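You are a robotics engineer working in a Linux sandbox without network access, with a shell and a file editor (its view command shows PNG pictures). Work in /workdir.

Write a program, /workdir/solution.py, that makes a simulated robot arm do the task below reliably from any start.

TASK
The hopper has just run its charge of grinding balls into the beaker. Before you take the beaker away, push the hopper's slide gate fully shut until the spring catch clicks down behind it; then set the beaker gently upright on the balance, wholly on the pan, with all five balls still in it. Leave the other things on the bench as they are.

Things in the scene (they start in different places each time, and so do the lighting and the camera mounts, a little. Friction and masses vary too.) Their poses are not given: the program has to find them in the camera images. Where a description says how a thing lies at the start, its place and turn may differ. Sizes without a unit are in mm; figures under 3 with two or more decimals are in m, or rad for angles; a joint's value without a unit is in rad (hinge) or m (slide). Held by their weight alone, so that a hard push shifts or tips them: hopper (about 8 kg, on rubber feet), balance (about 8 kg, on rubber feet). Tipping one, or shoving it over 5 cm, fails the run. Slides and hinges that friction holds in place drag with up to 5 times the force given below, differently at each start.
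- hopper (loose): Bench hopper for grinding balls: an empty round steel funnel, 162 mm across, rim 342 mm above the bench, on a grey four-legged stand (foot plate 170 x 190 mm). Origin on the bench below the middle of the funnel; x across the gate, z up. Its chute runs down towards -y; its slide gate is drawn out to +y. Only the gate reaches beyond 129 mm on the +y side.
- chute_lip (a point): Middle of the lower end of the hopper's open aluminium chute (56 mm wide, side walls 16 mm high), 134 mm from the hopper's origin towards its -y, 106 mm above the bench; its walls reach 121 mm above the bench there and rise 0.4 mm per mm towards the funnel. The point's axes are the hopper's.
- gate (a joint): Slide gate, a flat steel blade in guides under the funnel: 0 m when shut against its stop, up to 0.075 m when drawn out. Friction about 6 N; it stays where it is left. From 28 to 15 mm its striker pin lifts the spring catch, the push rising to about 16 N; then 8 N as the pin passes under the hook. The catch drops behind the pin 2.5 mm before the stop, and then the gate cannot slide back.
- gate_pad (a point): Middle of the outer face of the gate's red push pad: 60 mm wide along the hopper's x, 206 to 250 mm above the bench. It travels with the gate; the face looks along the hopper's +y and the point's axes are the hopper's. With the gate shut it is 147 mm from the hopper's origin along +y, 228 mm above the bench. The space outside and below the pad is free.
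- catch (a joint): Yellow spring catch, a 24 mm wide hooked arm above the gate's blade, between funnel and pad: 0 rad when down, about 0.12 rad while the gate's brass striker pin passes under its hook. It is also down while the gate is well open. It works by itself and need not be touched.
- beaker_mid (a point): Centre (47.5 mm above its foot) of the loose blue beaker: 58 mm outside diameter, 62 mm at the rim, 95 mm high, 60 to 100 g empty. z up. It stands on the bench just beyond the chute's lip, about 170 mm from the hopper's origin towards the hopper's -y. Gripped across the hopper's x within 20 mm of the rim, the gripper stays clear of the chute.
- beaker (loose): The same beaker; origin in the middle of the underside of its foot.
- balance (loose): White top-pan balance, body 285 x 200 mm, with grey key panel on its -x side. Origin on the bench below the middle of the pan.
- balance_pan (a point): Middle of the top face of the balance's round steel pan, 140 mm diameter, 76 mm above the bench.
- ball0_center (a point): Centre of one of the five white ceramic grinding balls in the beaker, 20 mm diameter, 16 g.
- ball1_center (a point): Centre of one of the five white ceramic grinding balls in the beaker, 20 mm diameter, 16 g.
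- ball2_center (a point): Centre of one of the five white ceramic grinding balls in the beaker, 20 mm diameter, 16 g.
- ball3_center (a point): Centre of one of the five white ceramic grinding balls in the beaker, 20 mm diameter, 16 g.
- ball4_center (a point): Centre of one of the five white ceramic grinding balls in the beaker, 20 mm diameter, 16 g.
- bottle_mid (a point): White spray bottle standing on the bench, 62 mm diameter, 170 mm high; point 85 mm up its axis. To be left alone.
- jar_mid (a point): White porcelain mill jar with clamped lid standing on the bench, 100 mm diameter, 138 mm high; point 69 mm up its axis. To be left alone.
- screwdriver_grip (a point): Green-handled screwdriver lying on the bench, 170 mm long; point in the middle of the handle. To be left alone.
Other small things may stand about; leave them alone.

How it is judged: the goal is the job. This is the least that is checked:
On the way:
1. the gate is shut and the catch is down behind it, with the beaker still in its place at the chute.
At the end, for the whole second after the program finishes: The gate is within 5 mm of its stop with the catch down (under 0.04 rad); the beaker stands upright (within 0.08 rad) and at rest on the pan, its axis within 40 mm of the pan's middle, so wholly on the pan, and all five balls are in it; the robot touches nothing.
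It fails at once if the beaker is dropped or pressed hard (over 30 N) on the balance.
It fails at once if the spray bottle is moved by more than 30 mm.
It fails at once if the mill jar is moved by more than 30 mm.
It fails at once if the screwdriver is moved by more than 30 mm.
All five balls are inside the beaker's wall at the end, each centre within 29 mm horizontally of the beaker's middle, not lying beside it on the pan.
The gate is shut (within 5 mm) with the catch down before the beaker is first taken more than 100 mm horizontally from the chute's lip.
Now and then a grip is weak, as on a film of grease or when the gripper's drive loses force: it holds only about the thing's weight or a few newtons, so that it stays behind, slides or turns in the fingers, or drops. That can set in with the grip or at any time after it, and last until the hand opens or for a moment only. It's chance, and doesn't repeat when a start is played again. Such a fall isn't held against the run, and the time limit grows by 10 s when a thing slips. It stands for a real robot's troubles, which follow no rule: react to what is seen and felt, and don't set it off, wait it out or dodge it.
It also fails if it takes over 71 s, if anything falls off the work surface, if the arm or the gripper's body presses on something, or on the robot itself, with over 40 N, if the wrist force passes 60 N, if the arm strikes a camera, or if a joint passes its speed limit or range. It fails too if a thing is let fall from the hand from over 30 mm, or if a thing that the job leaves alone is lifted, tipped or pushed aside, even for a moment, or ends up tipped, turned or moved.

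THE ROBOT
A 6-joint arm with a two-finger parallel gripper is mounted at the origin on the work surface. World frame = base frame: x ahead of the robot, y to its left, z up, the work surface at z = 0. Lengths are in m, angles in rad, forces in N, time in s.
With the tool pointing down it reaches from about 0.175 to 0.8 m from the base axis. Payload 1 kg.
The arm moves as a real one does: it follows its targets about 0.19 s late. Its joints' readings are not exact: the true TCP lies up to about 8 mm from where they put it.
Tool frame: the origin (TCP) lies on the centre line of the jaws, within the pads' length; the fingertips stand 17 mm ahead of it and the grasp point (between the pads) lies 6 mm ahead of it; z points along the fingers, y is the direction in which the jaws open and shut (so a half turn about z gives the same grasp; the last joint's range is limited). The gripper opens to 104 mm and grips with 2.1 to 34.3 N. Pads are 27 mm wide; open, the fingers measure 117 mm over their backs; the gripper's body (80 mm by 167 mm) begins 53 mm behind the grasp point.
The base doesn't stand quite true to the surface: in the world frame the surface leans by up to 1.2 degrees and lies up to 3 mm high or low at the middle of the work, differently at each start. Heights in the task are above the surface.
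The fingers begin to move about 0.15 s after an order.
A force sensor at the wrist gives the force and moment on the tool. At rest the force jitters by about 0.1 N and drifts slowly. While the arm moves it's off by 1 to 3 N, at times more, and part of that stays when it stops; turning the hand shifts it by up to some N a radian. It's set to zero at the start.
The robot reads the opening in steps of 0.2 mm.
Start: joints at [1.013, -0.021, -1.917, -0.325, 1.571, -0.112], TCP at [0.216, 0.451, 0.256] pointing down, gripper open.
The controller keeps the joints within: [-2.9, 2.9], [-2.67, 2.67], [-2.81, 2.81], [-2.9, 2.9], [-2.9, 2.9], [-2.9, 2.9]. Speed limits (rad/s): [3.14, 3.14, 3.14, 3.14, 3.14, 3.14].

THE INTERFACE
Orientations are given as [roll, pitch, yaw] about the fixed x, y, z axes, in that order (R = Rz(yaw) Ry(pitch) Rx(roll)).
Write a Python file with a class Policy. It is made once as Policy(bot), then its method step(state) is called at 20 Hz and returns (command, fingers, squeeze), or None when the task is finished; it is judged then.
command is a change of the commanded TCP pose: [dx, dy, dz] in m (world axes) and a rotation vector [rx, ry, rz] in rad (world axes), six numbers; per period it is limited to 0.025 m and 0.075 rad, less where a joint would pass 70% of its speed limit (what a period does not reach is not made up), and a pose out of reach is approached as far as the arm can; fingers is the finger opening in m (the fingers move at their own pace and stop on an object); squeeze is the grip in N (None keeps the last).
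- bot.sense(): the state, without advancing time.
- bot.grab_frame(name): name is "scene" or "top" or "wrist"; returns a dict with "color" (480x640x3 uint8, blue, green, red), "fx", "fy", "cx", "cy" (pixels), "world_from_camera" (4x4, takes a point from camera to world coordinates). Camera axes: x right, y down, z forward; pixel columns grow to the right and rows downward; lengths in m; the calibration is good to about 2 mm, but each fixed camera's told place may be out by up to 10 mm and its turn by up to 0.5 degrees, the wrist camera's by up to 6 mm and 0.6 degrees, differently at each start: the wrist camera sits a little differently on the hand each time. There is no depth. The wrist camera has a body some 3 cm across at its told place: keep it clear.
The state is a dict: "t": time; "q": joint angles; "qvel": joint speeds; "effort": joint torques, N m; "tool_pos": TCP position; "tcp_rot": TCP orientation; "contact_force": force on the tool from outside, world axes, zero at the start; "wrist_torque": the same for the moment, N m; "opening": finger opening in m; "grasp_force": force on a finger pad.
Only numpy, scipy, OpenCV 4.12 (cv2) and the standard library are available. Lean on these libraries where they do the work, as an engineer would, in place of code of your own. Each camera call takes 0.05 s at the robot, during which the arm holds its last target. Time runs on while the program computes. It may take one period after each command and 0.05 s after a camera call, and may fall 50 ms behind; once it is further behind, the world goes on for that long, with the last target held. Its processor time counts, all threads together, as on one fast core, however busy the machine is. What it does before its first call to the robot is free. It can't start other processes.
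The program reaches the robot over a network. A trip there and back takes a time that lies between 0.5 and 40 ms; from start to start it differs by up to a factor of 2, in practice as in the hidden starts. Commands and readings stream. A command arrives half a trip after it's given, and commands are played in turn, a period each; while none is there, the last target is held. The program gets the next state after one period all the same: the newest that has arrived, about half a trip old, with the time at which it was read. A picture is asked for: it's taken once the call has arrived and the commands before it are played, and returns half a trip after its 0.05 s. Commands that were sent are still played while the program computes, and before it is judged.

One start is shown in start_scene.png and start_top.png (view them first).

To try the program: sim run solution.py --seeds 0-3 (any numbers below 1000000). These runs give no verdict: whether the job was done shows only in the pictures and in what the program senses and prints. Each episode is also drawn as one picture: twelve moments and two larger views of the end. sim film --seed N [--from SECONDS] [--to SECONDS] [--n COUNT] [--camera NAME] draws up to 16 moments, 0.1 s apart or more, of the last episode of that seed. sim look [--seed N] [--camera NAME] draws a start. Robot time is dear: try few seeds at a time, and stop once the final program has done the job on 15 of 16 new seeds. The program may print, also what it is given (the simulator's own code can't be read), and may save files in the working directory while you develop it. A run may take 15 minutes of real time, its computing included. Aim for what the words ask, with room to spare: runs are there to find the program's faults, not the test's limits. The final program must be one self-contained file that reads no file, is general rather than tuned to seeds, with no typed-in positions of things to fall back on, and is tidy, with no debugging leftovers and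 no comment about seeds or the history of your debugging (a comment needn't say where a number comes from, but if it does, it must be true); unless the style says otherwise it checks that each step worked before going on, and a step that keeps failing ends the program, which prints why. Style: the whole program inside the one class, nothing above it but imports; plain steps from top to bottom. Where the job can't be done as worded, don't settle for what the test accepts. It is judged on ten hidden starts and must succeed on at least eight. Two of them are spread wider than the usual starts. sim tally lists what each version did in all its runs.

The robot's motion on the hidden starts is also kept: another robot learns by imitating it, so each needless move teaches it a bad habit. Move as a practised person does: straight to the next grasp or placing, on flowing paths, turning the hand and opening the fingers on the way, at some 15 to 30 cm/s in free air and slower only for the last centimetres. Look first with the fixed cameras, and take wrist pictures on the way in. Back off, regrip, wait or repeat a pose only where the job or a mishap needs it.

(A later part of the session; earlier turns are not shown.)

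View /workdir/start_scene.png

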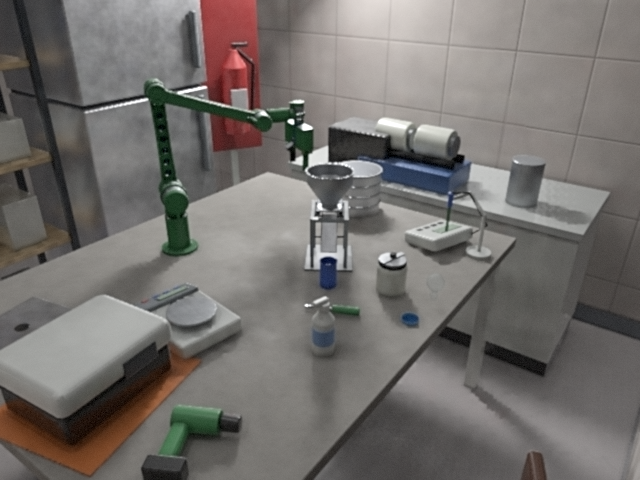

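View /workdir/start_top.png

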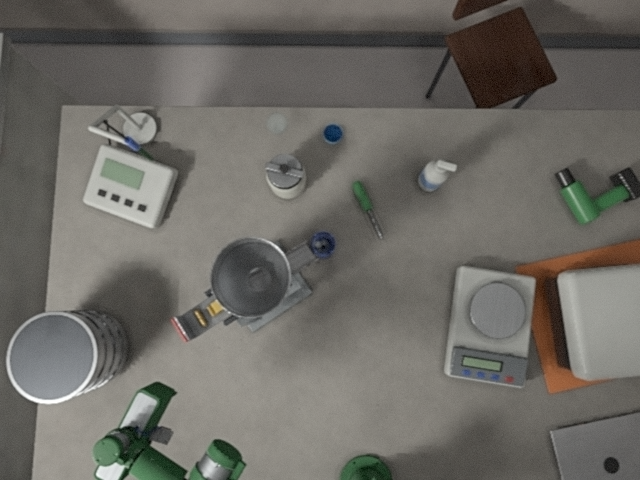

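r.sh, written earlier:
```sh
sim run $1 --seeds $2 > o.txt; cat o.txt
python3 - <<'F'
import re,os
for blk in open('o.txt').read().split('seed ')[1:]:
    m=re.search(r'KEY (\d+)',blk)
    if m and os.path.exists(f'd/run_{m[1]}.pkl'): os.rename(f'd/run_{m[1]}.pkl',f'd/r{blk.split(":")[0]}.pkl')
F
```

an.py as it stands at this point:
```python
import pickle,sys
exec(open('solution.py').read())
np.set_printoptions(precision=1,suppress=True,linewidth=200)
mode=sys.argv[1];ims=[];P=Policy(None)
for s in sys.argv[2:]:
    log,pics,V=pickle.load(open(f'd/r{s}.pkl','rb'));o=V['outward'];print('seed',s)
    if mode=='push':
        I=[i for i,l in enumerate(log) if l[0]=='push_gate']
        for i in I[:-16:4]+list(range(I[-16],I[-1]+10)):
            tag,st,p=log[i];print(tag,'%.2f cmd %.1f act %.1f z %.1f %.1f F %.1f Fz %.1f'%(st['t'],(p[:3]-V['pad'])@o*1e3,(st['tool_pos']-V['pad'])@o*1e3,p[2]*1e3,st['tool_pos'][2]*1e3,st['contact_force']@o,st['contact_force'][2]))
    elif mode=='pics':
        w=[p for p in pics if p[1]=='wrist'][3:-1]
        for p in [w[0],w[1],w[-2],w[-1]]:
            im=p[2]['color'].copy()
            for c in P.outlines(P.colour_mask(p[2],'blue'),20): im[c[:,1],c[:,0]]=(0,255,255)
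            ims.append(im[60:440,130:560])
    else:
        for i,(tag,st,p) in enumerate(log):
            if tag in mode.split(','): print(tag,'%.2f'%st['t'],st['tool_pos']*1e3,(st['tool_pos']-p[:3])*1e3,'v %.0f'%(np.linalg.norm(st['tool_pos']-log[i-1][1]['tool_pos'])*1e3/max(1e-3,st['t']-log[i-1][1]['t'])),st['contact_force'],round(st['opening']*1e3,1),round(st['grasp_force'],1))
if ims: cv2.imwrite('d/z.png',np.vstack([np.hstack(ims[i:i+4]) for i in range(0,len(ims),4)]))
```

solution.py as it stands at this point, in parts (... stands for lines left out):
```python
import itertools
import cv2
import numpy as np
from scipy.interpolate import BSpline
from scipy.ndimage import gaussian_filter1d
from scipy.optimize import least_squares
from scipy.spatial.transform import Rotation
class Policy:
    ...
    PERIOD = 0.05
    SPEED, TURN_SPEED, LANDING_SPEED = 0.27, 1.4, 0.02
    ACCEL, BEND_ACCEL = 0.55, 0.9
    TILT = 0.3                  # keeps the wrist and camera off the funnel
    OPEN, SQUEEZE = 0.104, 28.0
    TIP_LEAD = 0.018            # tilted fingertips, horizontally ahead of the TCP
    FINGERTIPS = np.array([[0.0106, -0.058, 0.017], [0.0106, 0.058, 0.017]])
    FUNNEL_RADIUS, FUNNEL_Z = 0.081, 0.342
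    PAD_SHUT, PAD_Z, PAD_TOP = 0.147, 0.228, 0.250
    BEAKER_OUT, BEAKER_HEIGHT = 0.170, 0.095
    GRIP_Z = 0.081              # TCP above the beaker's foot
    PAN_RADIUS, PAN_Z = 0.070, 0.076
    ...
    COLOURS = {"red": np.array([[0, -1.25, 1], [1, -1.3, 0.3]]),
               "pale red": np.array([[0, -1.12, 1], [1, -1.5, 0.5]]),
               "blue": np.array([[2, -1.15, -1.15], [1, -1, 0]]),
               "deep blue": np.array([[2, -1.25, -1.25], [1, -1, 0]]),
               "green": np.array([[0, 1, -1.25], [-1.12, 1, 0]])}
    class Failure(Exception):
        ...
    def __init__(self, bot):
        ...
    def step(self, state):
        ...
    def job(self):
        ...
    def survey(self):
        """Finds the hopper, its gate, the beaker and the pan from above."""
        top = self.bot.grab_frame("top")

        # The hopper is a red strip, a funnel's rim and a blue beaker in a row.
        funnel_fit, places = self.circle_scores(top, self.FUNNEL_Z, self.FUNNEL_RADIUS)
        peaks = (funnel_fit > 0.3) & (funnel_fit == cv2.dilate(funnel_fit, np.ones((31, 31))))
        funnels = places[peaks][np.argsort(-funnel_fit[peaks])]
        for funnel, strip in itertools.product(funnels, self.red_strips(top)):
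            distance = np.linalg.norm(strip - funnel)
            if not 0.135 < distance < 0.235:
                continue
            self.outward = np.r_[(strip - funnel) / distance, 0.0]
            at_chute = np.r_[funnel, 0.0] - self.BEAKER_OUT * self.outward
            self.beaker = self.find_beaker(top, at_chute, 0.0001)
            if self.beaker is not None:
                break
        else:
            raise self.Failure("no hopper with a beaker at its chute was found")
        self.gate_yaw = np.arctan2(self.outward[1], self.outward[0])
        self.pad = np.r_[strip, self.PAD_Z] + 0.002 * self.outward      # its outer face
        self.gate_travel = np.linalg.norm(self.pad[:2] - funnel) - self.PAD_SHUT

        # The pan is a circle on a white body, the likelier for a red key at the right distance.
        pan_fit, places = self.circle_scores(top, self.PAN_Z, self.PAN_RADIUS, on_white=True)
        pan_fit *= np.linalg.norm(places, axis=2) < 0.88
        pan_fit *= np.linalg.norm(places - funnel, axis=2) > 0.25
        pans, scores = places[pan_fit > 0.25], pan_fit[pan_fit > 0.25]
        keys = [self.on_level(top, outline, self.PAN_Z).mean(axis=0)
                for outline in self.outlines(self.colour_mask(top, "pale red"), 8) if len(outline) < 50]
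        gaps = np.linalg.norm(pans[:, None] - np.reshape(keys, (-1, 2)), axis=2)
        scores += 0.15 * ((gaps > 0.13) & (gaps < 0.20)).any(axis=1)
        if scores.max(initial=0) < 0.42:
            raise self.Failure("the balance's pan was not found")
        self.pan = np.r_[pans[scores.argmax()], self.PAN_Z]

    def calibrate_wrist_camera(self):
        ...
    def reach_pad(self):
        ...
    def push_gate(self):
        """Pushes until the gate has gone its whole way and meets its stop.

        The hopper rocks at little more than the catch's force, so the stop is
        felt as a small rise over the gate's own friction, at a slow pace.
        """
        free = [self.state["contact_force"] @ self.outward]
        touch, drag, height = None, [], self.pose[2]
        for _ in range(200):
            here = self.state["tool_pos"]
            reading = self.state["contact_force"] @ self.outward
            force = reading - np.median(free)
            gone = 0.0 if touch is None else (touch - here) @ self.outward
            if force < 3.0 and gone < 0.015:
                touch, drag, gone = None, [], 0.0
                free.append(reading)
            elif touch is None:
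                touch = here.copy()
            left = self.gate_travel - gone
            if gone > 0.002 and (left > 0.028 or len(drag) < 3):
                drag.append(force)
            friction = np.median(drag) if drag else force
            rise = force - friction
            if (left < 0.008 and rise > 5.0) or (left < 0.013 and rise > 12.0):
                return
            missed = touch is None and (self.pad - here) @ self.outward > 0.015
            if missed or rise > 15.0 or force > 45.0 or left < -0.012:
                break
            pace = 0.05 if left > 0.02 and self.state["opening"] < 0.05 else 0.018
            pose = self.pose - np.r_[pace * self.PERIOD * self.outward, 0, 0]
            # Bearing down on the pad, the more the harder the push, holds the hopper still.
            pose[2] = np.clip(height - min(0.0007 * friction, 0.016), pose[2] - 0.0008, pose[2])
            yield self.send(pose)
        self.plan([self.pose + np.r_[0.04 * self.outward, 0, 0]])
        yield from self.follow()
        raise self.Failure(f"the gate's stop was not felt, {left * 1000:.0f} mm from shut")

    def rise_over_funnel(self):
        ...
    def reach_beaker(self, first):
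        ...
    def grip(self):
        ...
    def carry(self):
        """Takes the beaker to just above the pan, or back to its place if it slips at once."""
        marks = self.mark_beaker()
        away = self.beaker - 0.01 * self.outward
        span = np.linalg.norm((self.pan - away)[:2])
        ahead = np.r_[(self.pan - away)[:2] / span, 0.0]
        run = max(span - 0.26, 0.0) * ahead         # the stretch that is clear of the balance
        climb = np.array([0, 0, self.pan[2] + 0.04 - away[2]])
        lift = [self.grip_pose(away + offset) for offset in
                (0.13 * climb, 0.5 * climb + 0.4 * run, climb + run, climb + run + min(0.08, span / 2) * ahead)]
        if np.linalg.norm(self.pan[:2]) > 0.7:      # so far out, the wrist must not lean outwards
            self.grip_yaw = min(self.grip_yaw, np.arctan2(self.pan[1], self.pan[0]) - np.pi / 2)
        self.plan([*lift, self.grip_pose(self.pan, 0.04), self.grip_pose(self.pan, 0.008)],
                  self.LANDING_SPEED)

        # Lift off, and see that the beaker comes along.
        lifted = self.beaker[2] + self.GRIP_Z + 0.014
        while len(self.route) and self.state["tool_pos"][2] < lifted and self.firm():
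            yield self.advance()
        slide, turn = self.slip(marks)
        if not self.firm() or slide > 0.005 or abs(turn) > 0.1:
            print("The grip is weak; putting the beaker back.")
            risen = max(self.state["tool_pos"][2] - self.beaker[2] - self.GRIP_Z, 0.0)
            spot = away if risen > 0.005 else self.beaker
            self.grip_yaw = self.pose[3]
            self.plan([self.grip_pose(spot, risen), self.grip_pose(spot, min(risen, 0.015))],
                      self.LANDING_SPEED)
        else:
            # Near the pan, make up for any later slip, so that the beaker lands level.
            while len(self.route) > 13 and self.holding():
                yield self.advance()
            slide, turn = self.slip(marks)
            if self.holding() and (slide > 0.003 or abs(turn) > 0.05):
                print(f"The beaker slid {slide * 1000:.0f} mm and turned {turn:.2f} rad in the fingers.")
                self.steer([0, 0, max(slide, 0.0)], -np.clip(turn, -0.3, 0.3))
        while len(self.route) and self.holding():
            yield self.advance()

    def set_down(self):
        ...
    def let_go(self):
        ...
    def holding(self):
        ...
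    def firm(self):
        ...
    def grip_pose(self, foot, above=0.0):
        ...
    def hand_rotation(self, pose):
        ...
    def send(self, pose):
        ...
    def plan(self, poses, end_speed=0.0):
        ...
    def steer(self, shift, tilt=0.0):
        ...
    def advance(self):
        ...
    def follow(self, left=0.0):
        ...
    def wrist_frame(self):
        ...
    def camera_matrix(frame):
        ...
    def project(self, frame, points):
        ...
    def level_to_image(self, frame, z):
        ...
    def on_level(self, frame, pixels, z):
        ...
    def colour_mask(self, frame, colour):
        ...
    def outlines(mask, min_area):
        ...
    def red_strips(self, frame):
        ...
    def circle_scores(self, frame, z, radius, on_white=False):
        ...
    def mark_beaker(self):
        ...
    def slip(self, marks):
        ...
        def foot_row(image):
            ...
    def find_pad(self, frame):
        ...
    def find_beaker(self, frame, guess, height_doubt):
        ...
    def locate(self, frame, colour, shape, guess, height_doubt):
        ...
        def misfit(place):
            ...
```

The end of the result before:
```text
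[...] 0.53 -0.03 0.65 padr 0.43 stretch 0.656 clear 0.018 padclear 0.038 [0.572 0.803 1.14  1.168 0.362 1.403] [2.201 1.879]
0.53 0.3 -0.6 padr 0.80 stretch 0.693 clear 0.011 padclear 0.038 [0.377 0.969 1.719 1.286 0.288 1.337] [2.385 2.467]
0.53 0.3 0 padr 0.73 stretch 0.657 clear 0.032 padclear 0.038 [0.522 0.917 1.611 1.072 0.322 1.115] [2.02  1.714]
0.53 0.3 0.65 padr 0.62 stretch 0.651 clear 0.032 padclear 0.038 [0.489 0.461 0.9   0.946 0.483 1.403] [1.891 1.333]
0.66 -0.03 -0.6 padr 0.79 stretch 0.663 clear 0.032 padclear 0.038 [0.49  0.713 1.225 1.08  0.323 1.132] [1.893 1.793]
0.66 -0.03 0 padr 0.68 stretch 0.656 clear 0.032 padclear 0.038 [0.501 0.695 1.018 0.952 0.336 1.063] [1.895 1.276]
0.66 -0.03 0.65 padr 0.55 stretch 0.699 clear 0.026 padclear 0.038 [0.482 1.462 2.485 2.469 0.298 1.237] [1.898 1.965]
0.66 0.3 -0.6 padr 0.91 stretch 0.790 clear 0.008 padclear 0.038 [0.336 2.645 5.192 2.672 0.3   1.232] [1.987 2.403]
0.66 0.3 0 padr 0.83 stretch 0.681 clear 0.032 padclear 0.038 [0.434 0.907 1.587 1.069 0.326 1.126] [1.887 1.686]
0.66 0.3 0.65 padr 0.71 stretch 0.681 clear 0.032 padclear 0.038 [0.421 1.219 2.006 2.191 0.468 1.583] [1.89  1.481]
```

```bash
cd /workdir; sed -i 's/slide > 0.005 or abs(turn) > 0.1:/slide > 0.0025 or abs(turn) > 0.06:/' solution.py; cat solution.py wrap.py > dev.py
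F() { grep -v -e drawn -e printed -e KEY -e ' 0.00  ' | sed 's/(forces.*limit)//'; }
(cat solution.py wrap.py inj.py; echo 'A,B=3,11') > dev_i.py; bash r.sh dev_i.py 24 | F; for s in 25 40 48 51 63; do bash r.sh dev.py $s | F; done
python3 an.py reach_pad,push_gate 24 | sed -n '20,60p' | sed -n '1~2p' | cut -c1-120
python3 - <<'E'
import pickle,cv2,numpy as np
I=[pickle.load(open(f'd/r{s}.pkl','rb'))[1][2][2]['color'] for s in (24,25,40,48,51,63)]
cv2.imwrite('d/z.png',np.vstack([np.hstack(I[:3]),np.hstack(I[3:])]))
E
```

View /workdir/d/z.png

```text
seed 24: ran (17.1 s, 0.11 s of it while the program computed)
  peaks : {'wrist_N': 20.52, 'joint_speed': 0.35}
     1.52 reach_pad red [466.5 270.7 230.4] d [  3.1 -10.6   2.4] (array([0.5, 1.3]), 141, 10) 49ms
     4.39 pushed, travel 64.6 left 2.4 friction 12.0 touch 14.4
     7.24 reach_beaker blue [523.9 -99.2  -5.7] d [ 3.8 -9.7 -5.7] (array([0.5, 1.1]), 118, 11) 50ms
     7.61 reach_beaker blue [523.7 -98.9  -6.5] d [-0.2  0.3 -0.8] (array([0.5, 0.9]), 110, 3) 37ms
     8.88 slip 0.8 -0.00
    The grip is weak; putting the beaker back.
     10.44 let_go blue [528.6 -99.9  -6.7] d [  0.1   7.3 -18.8] (array([0.5, 1. ]), 126, 10) 54ms
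    The beaker is not on the pan; taking it again.
     10.86 reach_beaker blue [ 528.5 -100.    -6.8] d [-0.  -0.1 -0.1] (array([0.5, 0.9]), 124, 3) 35ms
     12.28 slip -0.0 0.00
     13.05 slip -0.0 0.00
     15.62 let_go blue [ 582.5 -306.9   63.4] d [-0.5 -1.  -6.6] (array([0.6, 1.6]), 134, 9) 36ms
    Done: the gate is latched and the beaker stands on the pan.
1 run
seed 25: ran (15.05 s, 0.09 s of it while the program computed)
  peaks : {'wrist_N': 22.59, 'joint_speed': 0.36}
     2.26 reach_pad red [673.8 252.  226.9] d [ 7.8  3.7 -1.1] (array([0.8, 1.3]), 126, 10) 40ms
     5.53 pushed, travel 59.8 left -5.3 friction 12.9 touch 14.7
     8.38 reach_beaker blue [490.  -88.6   1.6] d [4.  2.  1.6] (array([0.4, 0.7]), 123, 8) 36ms
     8.74 reach_beaker blue [489.8 -88.    1.8] d [-0.2  0.6  0.3] (array([0.8, 1.4]), 115, 4) 28ms
     10.16 slip 0.4 0.00
     11.07 slip 0.0 0.01
     13.57 let_go blue [ 631.9 -307.3   74.4] d [-1.6 -0.5 -5.2] (array([1.2, 3.2]), 144, 11) 48ms
    Done: the gate is latched and the beaker stands on the pan.
1 run
seed 40: ran (13.69 s, 0.07 s of it while the program computed)
  peaks : {'wrist_N': 20.45, 'joint_speed': 0.31}
     1.53 reach_pad red [450.5 251.4 226.4] d [ 8.   3.8 -1.6] (array([0.9, 1. ]), 133, 8) 36ms
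     4.24 pushed, travel 40.6 left -5.5 friction 12.2 touch 19.6
     7.09 reach_beaker blue [435. -98.  -6.] d [ 7.1 17.5 -6. ] (array([0.8, 1.4]), 121, 11) 60ms
     7.45 reach_beaker blue [435.6 -98.8  -3.8] d [ 0.6 -0.8  2.2] (array([1. , 1.7]), 114, 4) 36ms
     8.88 slip 0.3 -0.01
     9.69 slip -0.0 0.00
     12.21 let_go blue [ 592.6 -278.    73.4] d [-0.4 -0.2  1.5] (array([0.7, 1.7]), 142, 5) 36ms
    Done: the gate is latched and the beaker stands on the pan.
1 run
seed 48: ran (14.6 s, 0.09 s of it while the program computed)
  peaks : {'wrist_N': 21.5, 'joint_speed': 0.35}
     2.31 reach_pad red [675.6 236.6 224.3] d [-8.4 10.1 -3.7] (array([1. , 1.5]), 135, 13) 47ms
     5.58 pushed, travel 51.9 left -5.1 friction 12.4 touch 15.1
     8.47 reach_beaker blue [ 574.  -124.5   -1.4] d [-11.7   8.9  -1.4] (array([0.5, 0.9]), 122, 10) 40ms
     8.83 reach_beaker blue [ 574.3 -123.5   -1.8] d [ 0.3  1.  -0.5] (array([0.6, 1.6]), 114, 4) 39ms
     10.25 slip -0.0 0.00
     10.86 slip -0.0 0.00
     13.12 let_go blue [ 622.  -298.7   72.7] d [ 0.5  0.7 -5.3] (array([0.6, 1.7]), 140, 9) 49ms
    Done: the gate is latched and the beaker stands on the pan.
1 run
seed 51: ran (14.25 s, 0.1 s of it while the program computed)
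  peaks : {'wrist_N': 21.51, 'joint_speed': 0.35}
     2.32 reach_pad red [678.6 215.8 224.5] d [-1.6 -7.6 -3.5] (array([0.9, 1.4]), 131, 10) 36ms
     5.13 pushed, travel 42.3 left -3.3 friction 12.3 touch 15.4
     7.98 reach_beaker blue [ 564.2 -129.7   -3. ] d [-2.1 -6.8 -3. ] (array([0.4, 0.6]), 120, 9) 51ms
     8.35 reach_beaker blue [ 564.5 -128.6   -3.3] d [ 0.4  1.1 -0.3] (array([1. , 1.6]), 112, 4) 35ms
     9.78 slip -0.0 0.00
     10.50 slip -0.3 0.01
     12.77 let_go blue [ 451.3 -309.1   71.1] d [ 0.5 -0.1 -4.9] (array([1.3, 2.5]), 145, 10) 55ms
    Done: the gate is latched and the beaker stands on the pan.
1 run
seed 63: ran (13.63 s, 0.12 s of it while the program computed)
  peaks : {'wrist_N': 21.07, 'joint_speed': 0.38}
     1.38 reach_pad red [355.2 415.8 232.3] d [ 8.4 10.   4.3] (array([0.9, 1.4]), 145, 13) 52ms
     4.15 pushed, travel 62.5 left 2.1 friction 12.7 touch 15.6
     7.00 reach_beaker blue [470.7  57.8  -1.3] d [ 6.2 13.7 -1.3] (array([0.6, 1.3]), 124, 13) 54ms
     7.37 reach_beaker blue [470.5  58.7   0.2] d [-0.2  0.9  1.5] (array([0.9, 1.8]), 117, 5) 36ms
     8.79 slip 0.3 -0.01
     9.80 slip -0.0 0.00
     12.16 let_go blue [ 518.4 -332.2   76.2] d [-0.5 -0.  -2.1] (array([1.1, 5.3]), 152, 8) 58ms
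    Done: the gate is latched and the beaker stands on the pan.
1 run
reach_pad 1.12 [313.4 372.5 294. ] [-56.2  33.5 -12.8] v 265 [-0.1  0.8 -0.6] 103.7 0.0
reach_pad 1.23 [335.5 359.2 300.8] [-57.8  25.5  -9. ] v 266 [-0.   0.5 -0.2] 103.7 0.0
reach_pad 1.32 [358.6 348.4 306.6] [-56.8  14.2  -1.8] v 260 [-1.1 -0.7 -0. ] 103.7 0.0
reach_pad 1.43 [382.2 341.2 310.4] [-51.9   8.2  10.3] v 246 [-0.9 -1.8 -0.4] 103.7 0.0
reach_pad 1.52 [405.  337.2 310.1] [-45.3  10.6  29.9] v 227 [-0.3 -0.5  0.2] 103.7 0.0
reach_pad 1.69 [432.4 333.9 299.6] [-25.6  16.8  39.9] v 145 [-0.9  0.4  0.3] 103.7 0.0
reach_pad 1.79 [444.  331.7 288.6] [-16.6  21.7  39.6] v 174 [0.8 0.5 0.4] 99.1 0.0
reach_pad 1.89 [452.6 324.  272.2] [-8.4 15.7 29.7] v 198 [0.1 0.1 1.3] 74.9 0.0
push_gate 1.99 [458.4 315.9 259.5] [-3.1 10.9 17.5] v 143 [ 0.2  0.3 -0.2] 46.8 0.0
push_gate 2.09 [460.3 312.1 251.6] [-1.9 12.1  9.6] v 75 [-0.2  0.2 -0.4] 18.1 0.0
push_gate 2.19 [461.4 308.7 247.4] [-1.5 13.6  5.4] v 54 [ 0.5 -0.3  0.2] 2.3 0.0
push_gate 2.29 [461.6 304.9 245.2] [-2.  14.7  3.2] v 40 [-0.2 -0.3  0.5] 0.5 0.0
push_gate 2.39 [461.8 301.1 245.1] [-2.6 16.   3.7] v 37 [-1.   1.1  0.5] 0.5 0.0
push_gate 2.49 [462.9 295.6 245.2] [-2.1 15.3  3.8] v 56 [0.1 0.2 0.9] 0.5 0.0
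push_gate 2.59 [463.9 290.1 245. ] [-1.9 14.8  3.6] v 56 [-0.1  0.6  0.7] 0.5 0.0
push_gate 2.69 [464.7 285.4 244.9] [-1.8 15.1  4.2] v 40 [0.3 2.5 0.7] 0.5 1.5
push_gate 2.79 [464.5 284.6 245.4] [-2.7 19.2  6.4] v 8 [ 2.6 10.8 -1.6] 0.5 5.2
push_gate 2.89 [464.7 282.5 245.5] [-3.3 22.1  8. ] v 34 [ 2.  12.3 -0.8] 0.5 6.1
push_gate 2.99 [465.4 278.6 245.3] [-3.3 23.1  9.4] v 41 [ 0.3 12.7  2.1] 0.5 6.1
push_gate 3.09 [466.1 274.3 245.1] [-3.3 23.7 10.9] v 44 [-1.2 11.9  4.8] 0.5 6.1
push_gate 3.19 [466.9 269.7 244.9] [-3.2 24.1 10.8] v 47 [-4.1 11.2  7.8] 0.5 6.1
```

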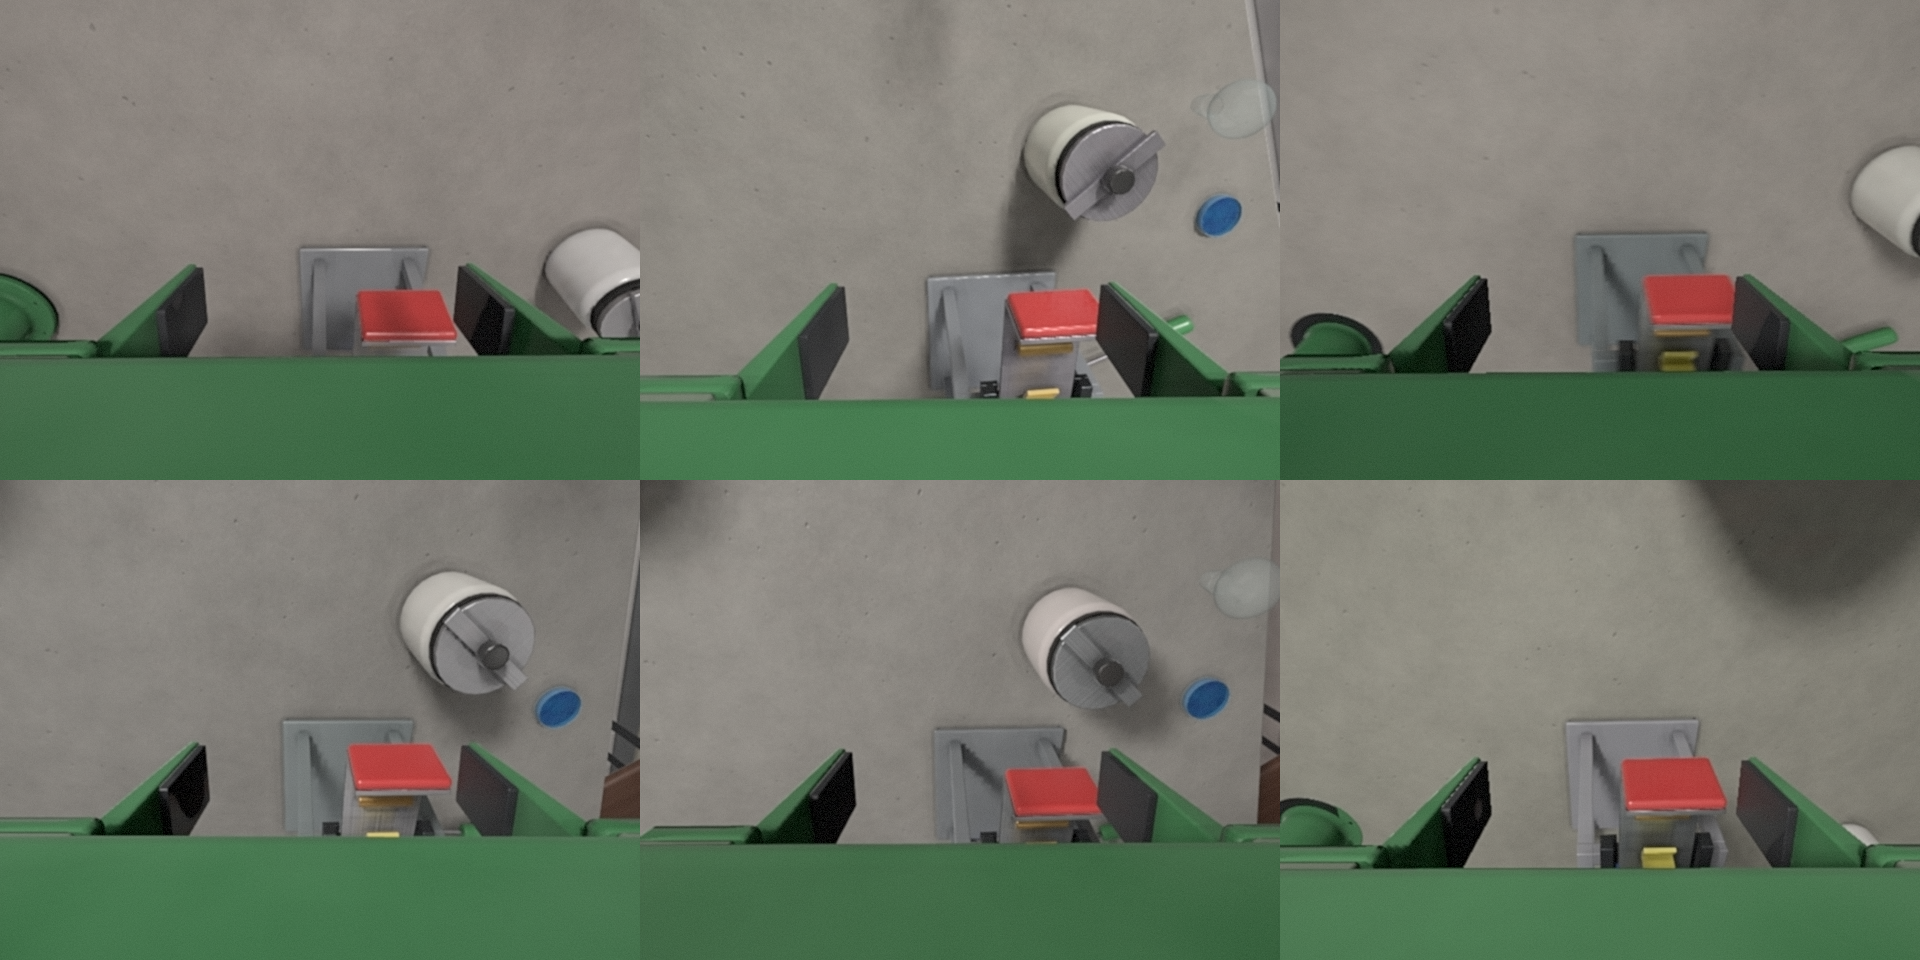

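```bash
cd /workdir; python3 an.py push 40 48 | cut -c1-90; cat > chk.py <<'E'
import pickle,sys
exec(open('solution.py').read())
np.set_printoptions(precision=1,suppress=True);p=Policy(None);ims=[]
for s in sys.argv[1:]:
    log,P,V=pickle.load(open(f'd/r{s}.pkl','rb'));o=V['outward'];c=(V['pad']-(.147+V['gate_travel'])*o)[:2];fu=[]
    for f in (P[0][2],P[-2][2]):
        sc,pl=p.circle_scores(f,.342,.081);sc*=np.linalg.norm(pl-c,axis=2)<.05;fu.append(pl.reshape(-1,2)[sc.argmax()])
    d=min(np.linalg.norm(x-fu[1]) for x in p.red_strips(f))
    w=P[-1][2];b=p.find_beaker(w,V['beaker'],.01);sc,pl=p.circle_scores(w,b[2],.07);sc*=np.linalg.norm(pl-b[:2],axis=2)<.05
    print(s,'gate %.1f'%(d*1e3-145),'hopper moved',(fu[1]-fu[0])*1e3,'off pan %.1f'%(1e3*np.linalg.norm(pl.reshape(-1,2)[sc.argmax()]-b[:2])),'landing Fz %.1f'%np.ptp([l[1]['contact_force'][2] for l in log if l[0] in('set_down','let_go')]))
    u,v=np.int32(p.project(f,[np.r_[c,.25]+.1*o])[0]);ims.append(np.hstack([cv2.resize(f['color'][v-40:v+40,u-40:u+40],(240,240),interpolation=cv2.INTER_CUBIC),w['color'][40:280,220:460]]))
ims+=[ims[0]*0]*(-len(ims)%4);cv2.imwrite('d/z.png',np.vstack([np.hstack(ims[i:i+4]) for i in range(0,len(ims),4)]))
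E
python3 chk.py $(seq 6 25) 40 48 51 63
```

View /workdir/d/z.png

```text
seed 40
push_gate 1.94 cmd 37.1 act 42.4 z 238.4 261.1 F 0.2 Fz 0.2
push_gate 2.14 cmd 27.1 act 37.1 z 238.0 244.1 F -0.1 Fz -0.4
push_gate 2.34 cmd 17.1 act 30.9 z 237.7 238.8 F 1.0 Fz 0.2
push_gate 2.54 cmd 7.1 act 20.1 z 237.7 238.7 F -0.8 Fz -0.3
push_gate 2.74 cmd -2.9 act 16.7 z 234.5 239.4 F 12.3 Fz -2.7
push_gate 2.94 cmd -12.9 act 8.4 z 231.3 239.3 F 12.4 Fz 2.7
push_gate 3.14 cmd -22.9 act 0.9 z 229.8 239.2 F 16.3 Fz 7.4
push_gate 3.34 cmd -28.1 act -6.7 z 229.8 239.3 F 16.9 Fz 9.8
push_gate 3.44 cmd -29.9 act -9.7 z 229.8 239.3 F 17.7 Fz 10.2
push_gate 3.49 cmd -30.8 act -11.5 z 229.8 239.3 F 15.9 Fz 10.9
push_gate 3.54 cmd -31.7 act -13.8 z 229.8 239.1 F 13.0 Fz 10.4
push_gate 3.59 cmd -32.6 act -15.1 z 229.8 239.0 F 14.4 Fz 10.8
push_gate 3.64 cmd -33.5 act -16.1 z 229.8 239.0 F 14.2 Fz 11.2
push_gate 3.69 cmd -34.4 act -17.0 z 229.8 239.0 F 14.2 Fz 11.4
push_gate 3.74 cmd -35.3 act -18.0 z 229.8 239.0 F 13.9 Fz 11.3
push_gate 3.79 cmd -36.2 act -19.3 z 229.8 238.9 F 13.1 Fz 11.0
push_gate 3.84 cmd -37.1 act -21.4 z 229.8 238.5 F 11.7 Fz 9.8
push_gate 3.89 cmd -38.0 act -23.9 z 229.8 237.7 F 11.0 Fz 8.8
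push_gate 3.94 cmd -38.9 act -24.1 z 229.8 237.7 F 12.7 Fz 9.1
push_gate 3.99 cmd -39.8 act -24.8 z 229.8 237.7 F 12.7 Fz 9.0
push_gate 4.04 cmd -40.7 act -25.7 z 229.8 237.7 F 12.8 Fz 9.0
push_gate 4.09 cmd -41.6 act -26.3 z 229.8 237.8 F 13.6 Fz 8.8
push_gate 4.14 cmd -42.5 act -26.4 z 229.8 237.9 F 15.2 Fz 8.8
push_gate 4.19 cmd -43.4 act -26.5 z 229.8 238.0 F 16.2 Fz 7.9
rise_over_funnel 4.24 cmd -41.2 act -26.6 z 230.2 238.0 F 17.7 Fz 7.8
rise_over_funnel 4.29 cmd -38.5 act -26.7 z 230.8 238.1 F 18.9 Fz 7.4
rise_over_funnel 4.34 cmd -34.3 act -26.8 z 231.9 238.2 F 19.5 Fz 6.8
rise_over_funnel 4.39 cmd -28.9 act -26.8 z 233.7 238.2 F 19.2 Fz 6.6
rise_over_funnel 4.44 cmd -22.5 act -26.8 z 236.6 238.2 F 18.6 Fz 5.1
rise_over_funnel 4.49 cmd -15.5 act -26.5 z 241.1 238.1 F 15.0 Fz 4.8
rise_over_funnel 4.54 cmd -8.5 act -26.2 z 247.7 238.0 F 11.0 Fz 2.9
rise_over_funnel 4.59 cmd -2.9 act -25.8 z 256.0 237.9 F 4.6 Fz -0.6
rise_over_funnel 4.64 cmd 1.1 act -24.6 z 266.2 238.1 F -2.0 Fz -1.0
seed 48
push_gate 2.73 cmd 37.1 act 41.0 z 236.3 258.2 F 0.3 Fz 0.2
push_gate 2.92 cmd 27.1 act 38.7 z 236.2 240.8 F 0.0 Fz 0.0
push_gate 3.12 cmd 17.1 act 30.9 z 235.9 235.8 F 0.5 Fz -1.0
push_gate 3.33 cmd 7.1 act 20.0 z 235.9 235.7 F 0.1 Fz -0.5
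push_gate 3.52 cmd -2.9 act 15.1 z 233.5 236.9 F 6.7 Fz -1.3
push_gate 3.73 cmd -12.9 act 10.5 z 230.3 237.2 F 13.0 Fz -0.4
push_gate 3.92 cmd -22.9 act 2.0 z 227.6 237.1 F 12.6 Fz 3.5
push_gate 4.12 cmd -32.9 act -6.6 z 227.6 237.1 F 13.3 Fz 5.9
push_gate 4.33 cmd -42.9 act -14.9 z 227.6 237.3 F 15.6 Fz 6.0
push_gate 4.53 cmd -46.5 act -22.6 z 227.6 237.5 F 16.7 Fz 5.7
push_gate 4.72 cmd -50.1 act -28.6 z 227.6 237.4 F 13.0 Fz 7.1
push_gate 4.78 cmd -51.0 act -30.1 z 227.6 237.4 F 13.7 Fz 6.9
push_gate 4.83 cmd -51.9 act -30.9 z 227.6 237.4 F 14.0 Fz 6.5
push_gate 4.88 cmd -52.8 act -31.8 z 227.6 237.4 F 13.7 Fz 6.7
push_gate 4.92 cmd -53.7 act -32.6 z 227.6 237.5 F 14.2 Fz 6.5
push_gate 4.97 cmd -54.6 act -33.6 z 227.6 237.5 F 13.9 Fz 6.8
push_gate 5.03 cmd -55.5 act -34.9 z 227.6 237.4 F 12.1 Fz 7.0
push_gate 5.08 cmd -56.4 act -36.8 z 227.6 237.3 F 9.8 Fz 8.0
push_gate 5.12 cmd -57.3 act -38.8 z 227.6 236.9 F 9.8 Fz 8.1
push_gate 5.17 cmd -58.2 act -39.0 z 227.6 237.0 F 12.2 Fz 7.3
push_gate 5.22 cmd -59.1 act -39.4 z 227.6 237.0 F 12.5 Fz 7.3
push_gate 5.28 cmd -60.0 act -40.2 z 227.6 237.1 F 12.3 Fz 7.5
push_gate 5.33 cmd -60.9 act -41.0 z 227.6 237.1 F 12.2 Fz 7.1
push_gate 5.38 cmd -61.8 act -41.6 z 227.6 237.1 F 13.2 Fz 6.9
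push_gate 5.42 cmd -62.7 act -41.7 z 227.6 237.2 F 15.0 Fz 6.2
push_gate 5.47 cmd -63.6 act -41.8 z 227.6 237.3 F 15.6 Fz 5.8
push_gate 5.53 cmd -64.5 act -41.9 z 227.6 237.3 F 17.3 Fz 5.6
rise_over_funnel 5.58 cmd -62.2 act -42.0 z 228.1 237.4 F 18.4 Fz 5.4
rise_over_funnel 5.62 cmd -59.5 act -42.1 z 228.6 237.5 F 19.9 Fz 5.0
rise_over_funnel 5.67 cmd -55.2 act -42.2 z 229.6 237.5 F 20.7 Fz 4.3
rise_over_funnel 5.72 cmd -49.8 act -42.2 z 231.3 237.5 F 20.6 Fz 4.2
rise_over_funnel 5.78 cmd -43.2 act -42.2 z 233.7 237.6 F 19.8 Fz 1.9
rise_over_funnel 5.83 cmd -35.7 act -42.0 z 237.5 237.5 F 16.5 Fz 1.8
rise_over_funnel 5.88 cmd -27.7 act -41.6 z 243.0 237.3 F 11.6 Fz 1.7
rise_over_funnel 5.92 cmd -20.3 act -41.2 z 250.5 237.2 F 7.3 Fz 0.2
rise_over_funnel 5.97 cmd -14.6 act -40.4 z 259.4 237.1 F -0.7 Fz -0.6
6 gate -0.8 hopper moved [2. 2.] off pan 5.5 landing Fz 7.6
7 gate -0.2 hopper moved [0. 0.] off pan 13.7 landing Fz 7.5
8 gate 1.4 hopper moved [0. 0.] off pan 6.9 landing Fz 8.1
9 gate 0.7 hopper moved [-4.  2.] off pan 11.6 landing Fz 8.8
10 gate 2.2 hopper moved [0. 0.] off pan 4.6 landing Fz 6.6
11 gate -1.7 hopper moved [6. 0.] off pan 10.7 landing Fz 8.3
12 gate -1.4 hopper moved [0. 0.] off pan 11.6 landing Fz 7.1
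13 gate 0.7 hopper moved [0. 0.] off pan 9.6 landing Fz 6.3
14 gate -2.6 hopper moved [0. 0.] off pan 5.6 landing Fz 6.6
15 gate 1.0 hopper moved [-2.  0.] off pan 8.6 landing Fz 6.7
16 gate -2.0 hopper moved [0. 0.] off pan 3.7 landing Fz 7.4
17 gate 2.5 hopper moved [0. 0.] off pan 6.8 landing Fz 5.8
18 gate -0.7 hopper moved [-2.  2.] off pan 6.9 landing Fz 10.3
19 gate 0.8 hopper moved [0. 0.] off pan 0.9 landing Fz 7.6
20 gate -1.2 hopper moved [0. 0.] off pan 8.2 landing Fz 8.9
21 gate 2.2 hopper moved [0. 0.] off pan 3.9 landing Fz 7.8
22 gate 0.5 hopper moved [0. 0.] off pan 6.5 landing Fz 7.7
23 gate 0.5 hopper moved [0. 0.] off pan 10.0 landing Fz 8.4
24 gate 2.6 hopper moved [0. 0.] off pan 8.1 landing Fz 19.0
25 gate -3.0 hopper moved [0. 0.] off pan 6.4 landing Fz 6.3
40 gate -3.2 hopper moved [ 2. -2.] off pan 16.0 landing Fz 7.2
48 gate -3.5 hopper moved [0. 0.] off pan 2.7 landing Fz 7.0
51 gate -1.5 hopper moved [0. 0.] off pan 6.2 landing Fz 9.3
63 gate 0.1 hopper moved [0. 2.] off pan 7.1 landing Fz 7.5
```

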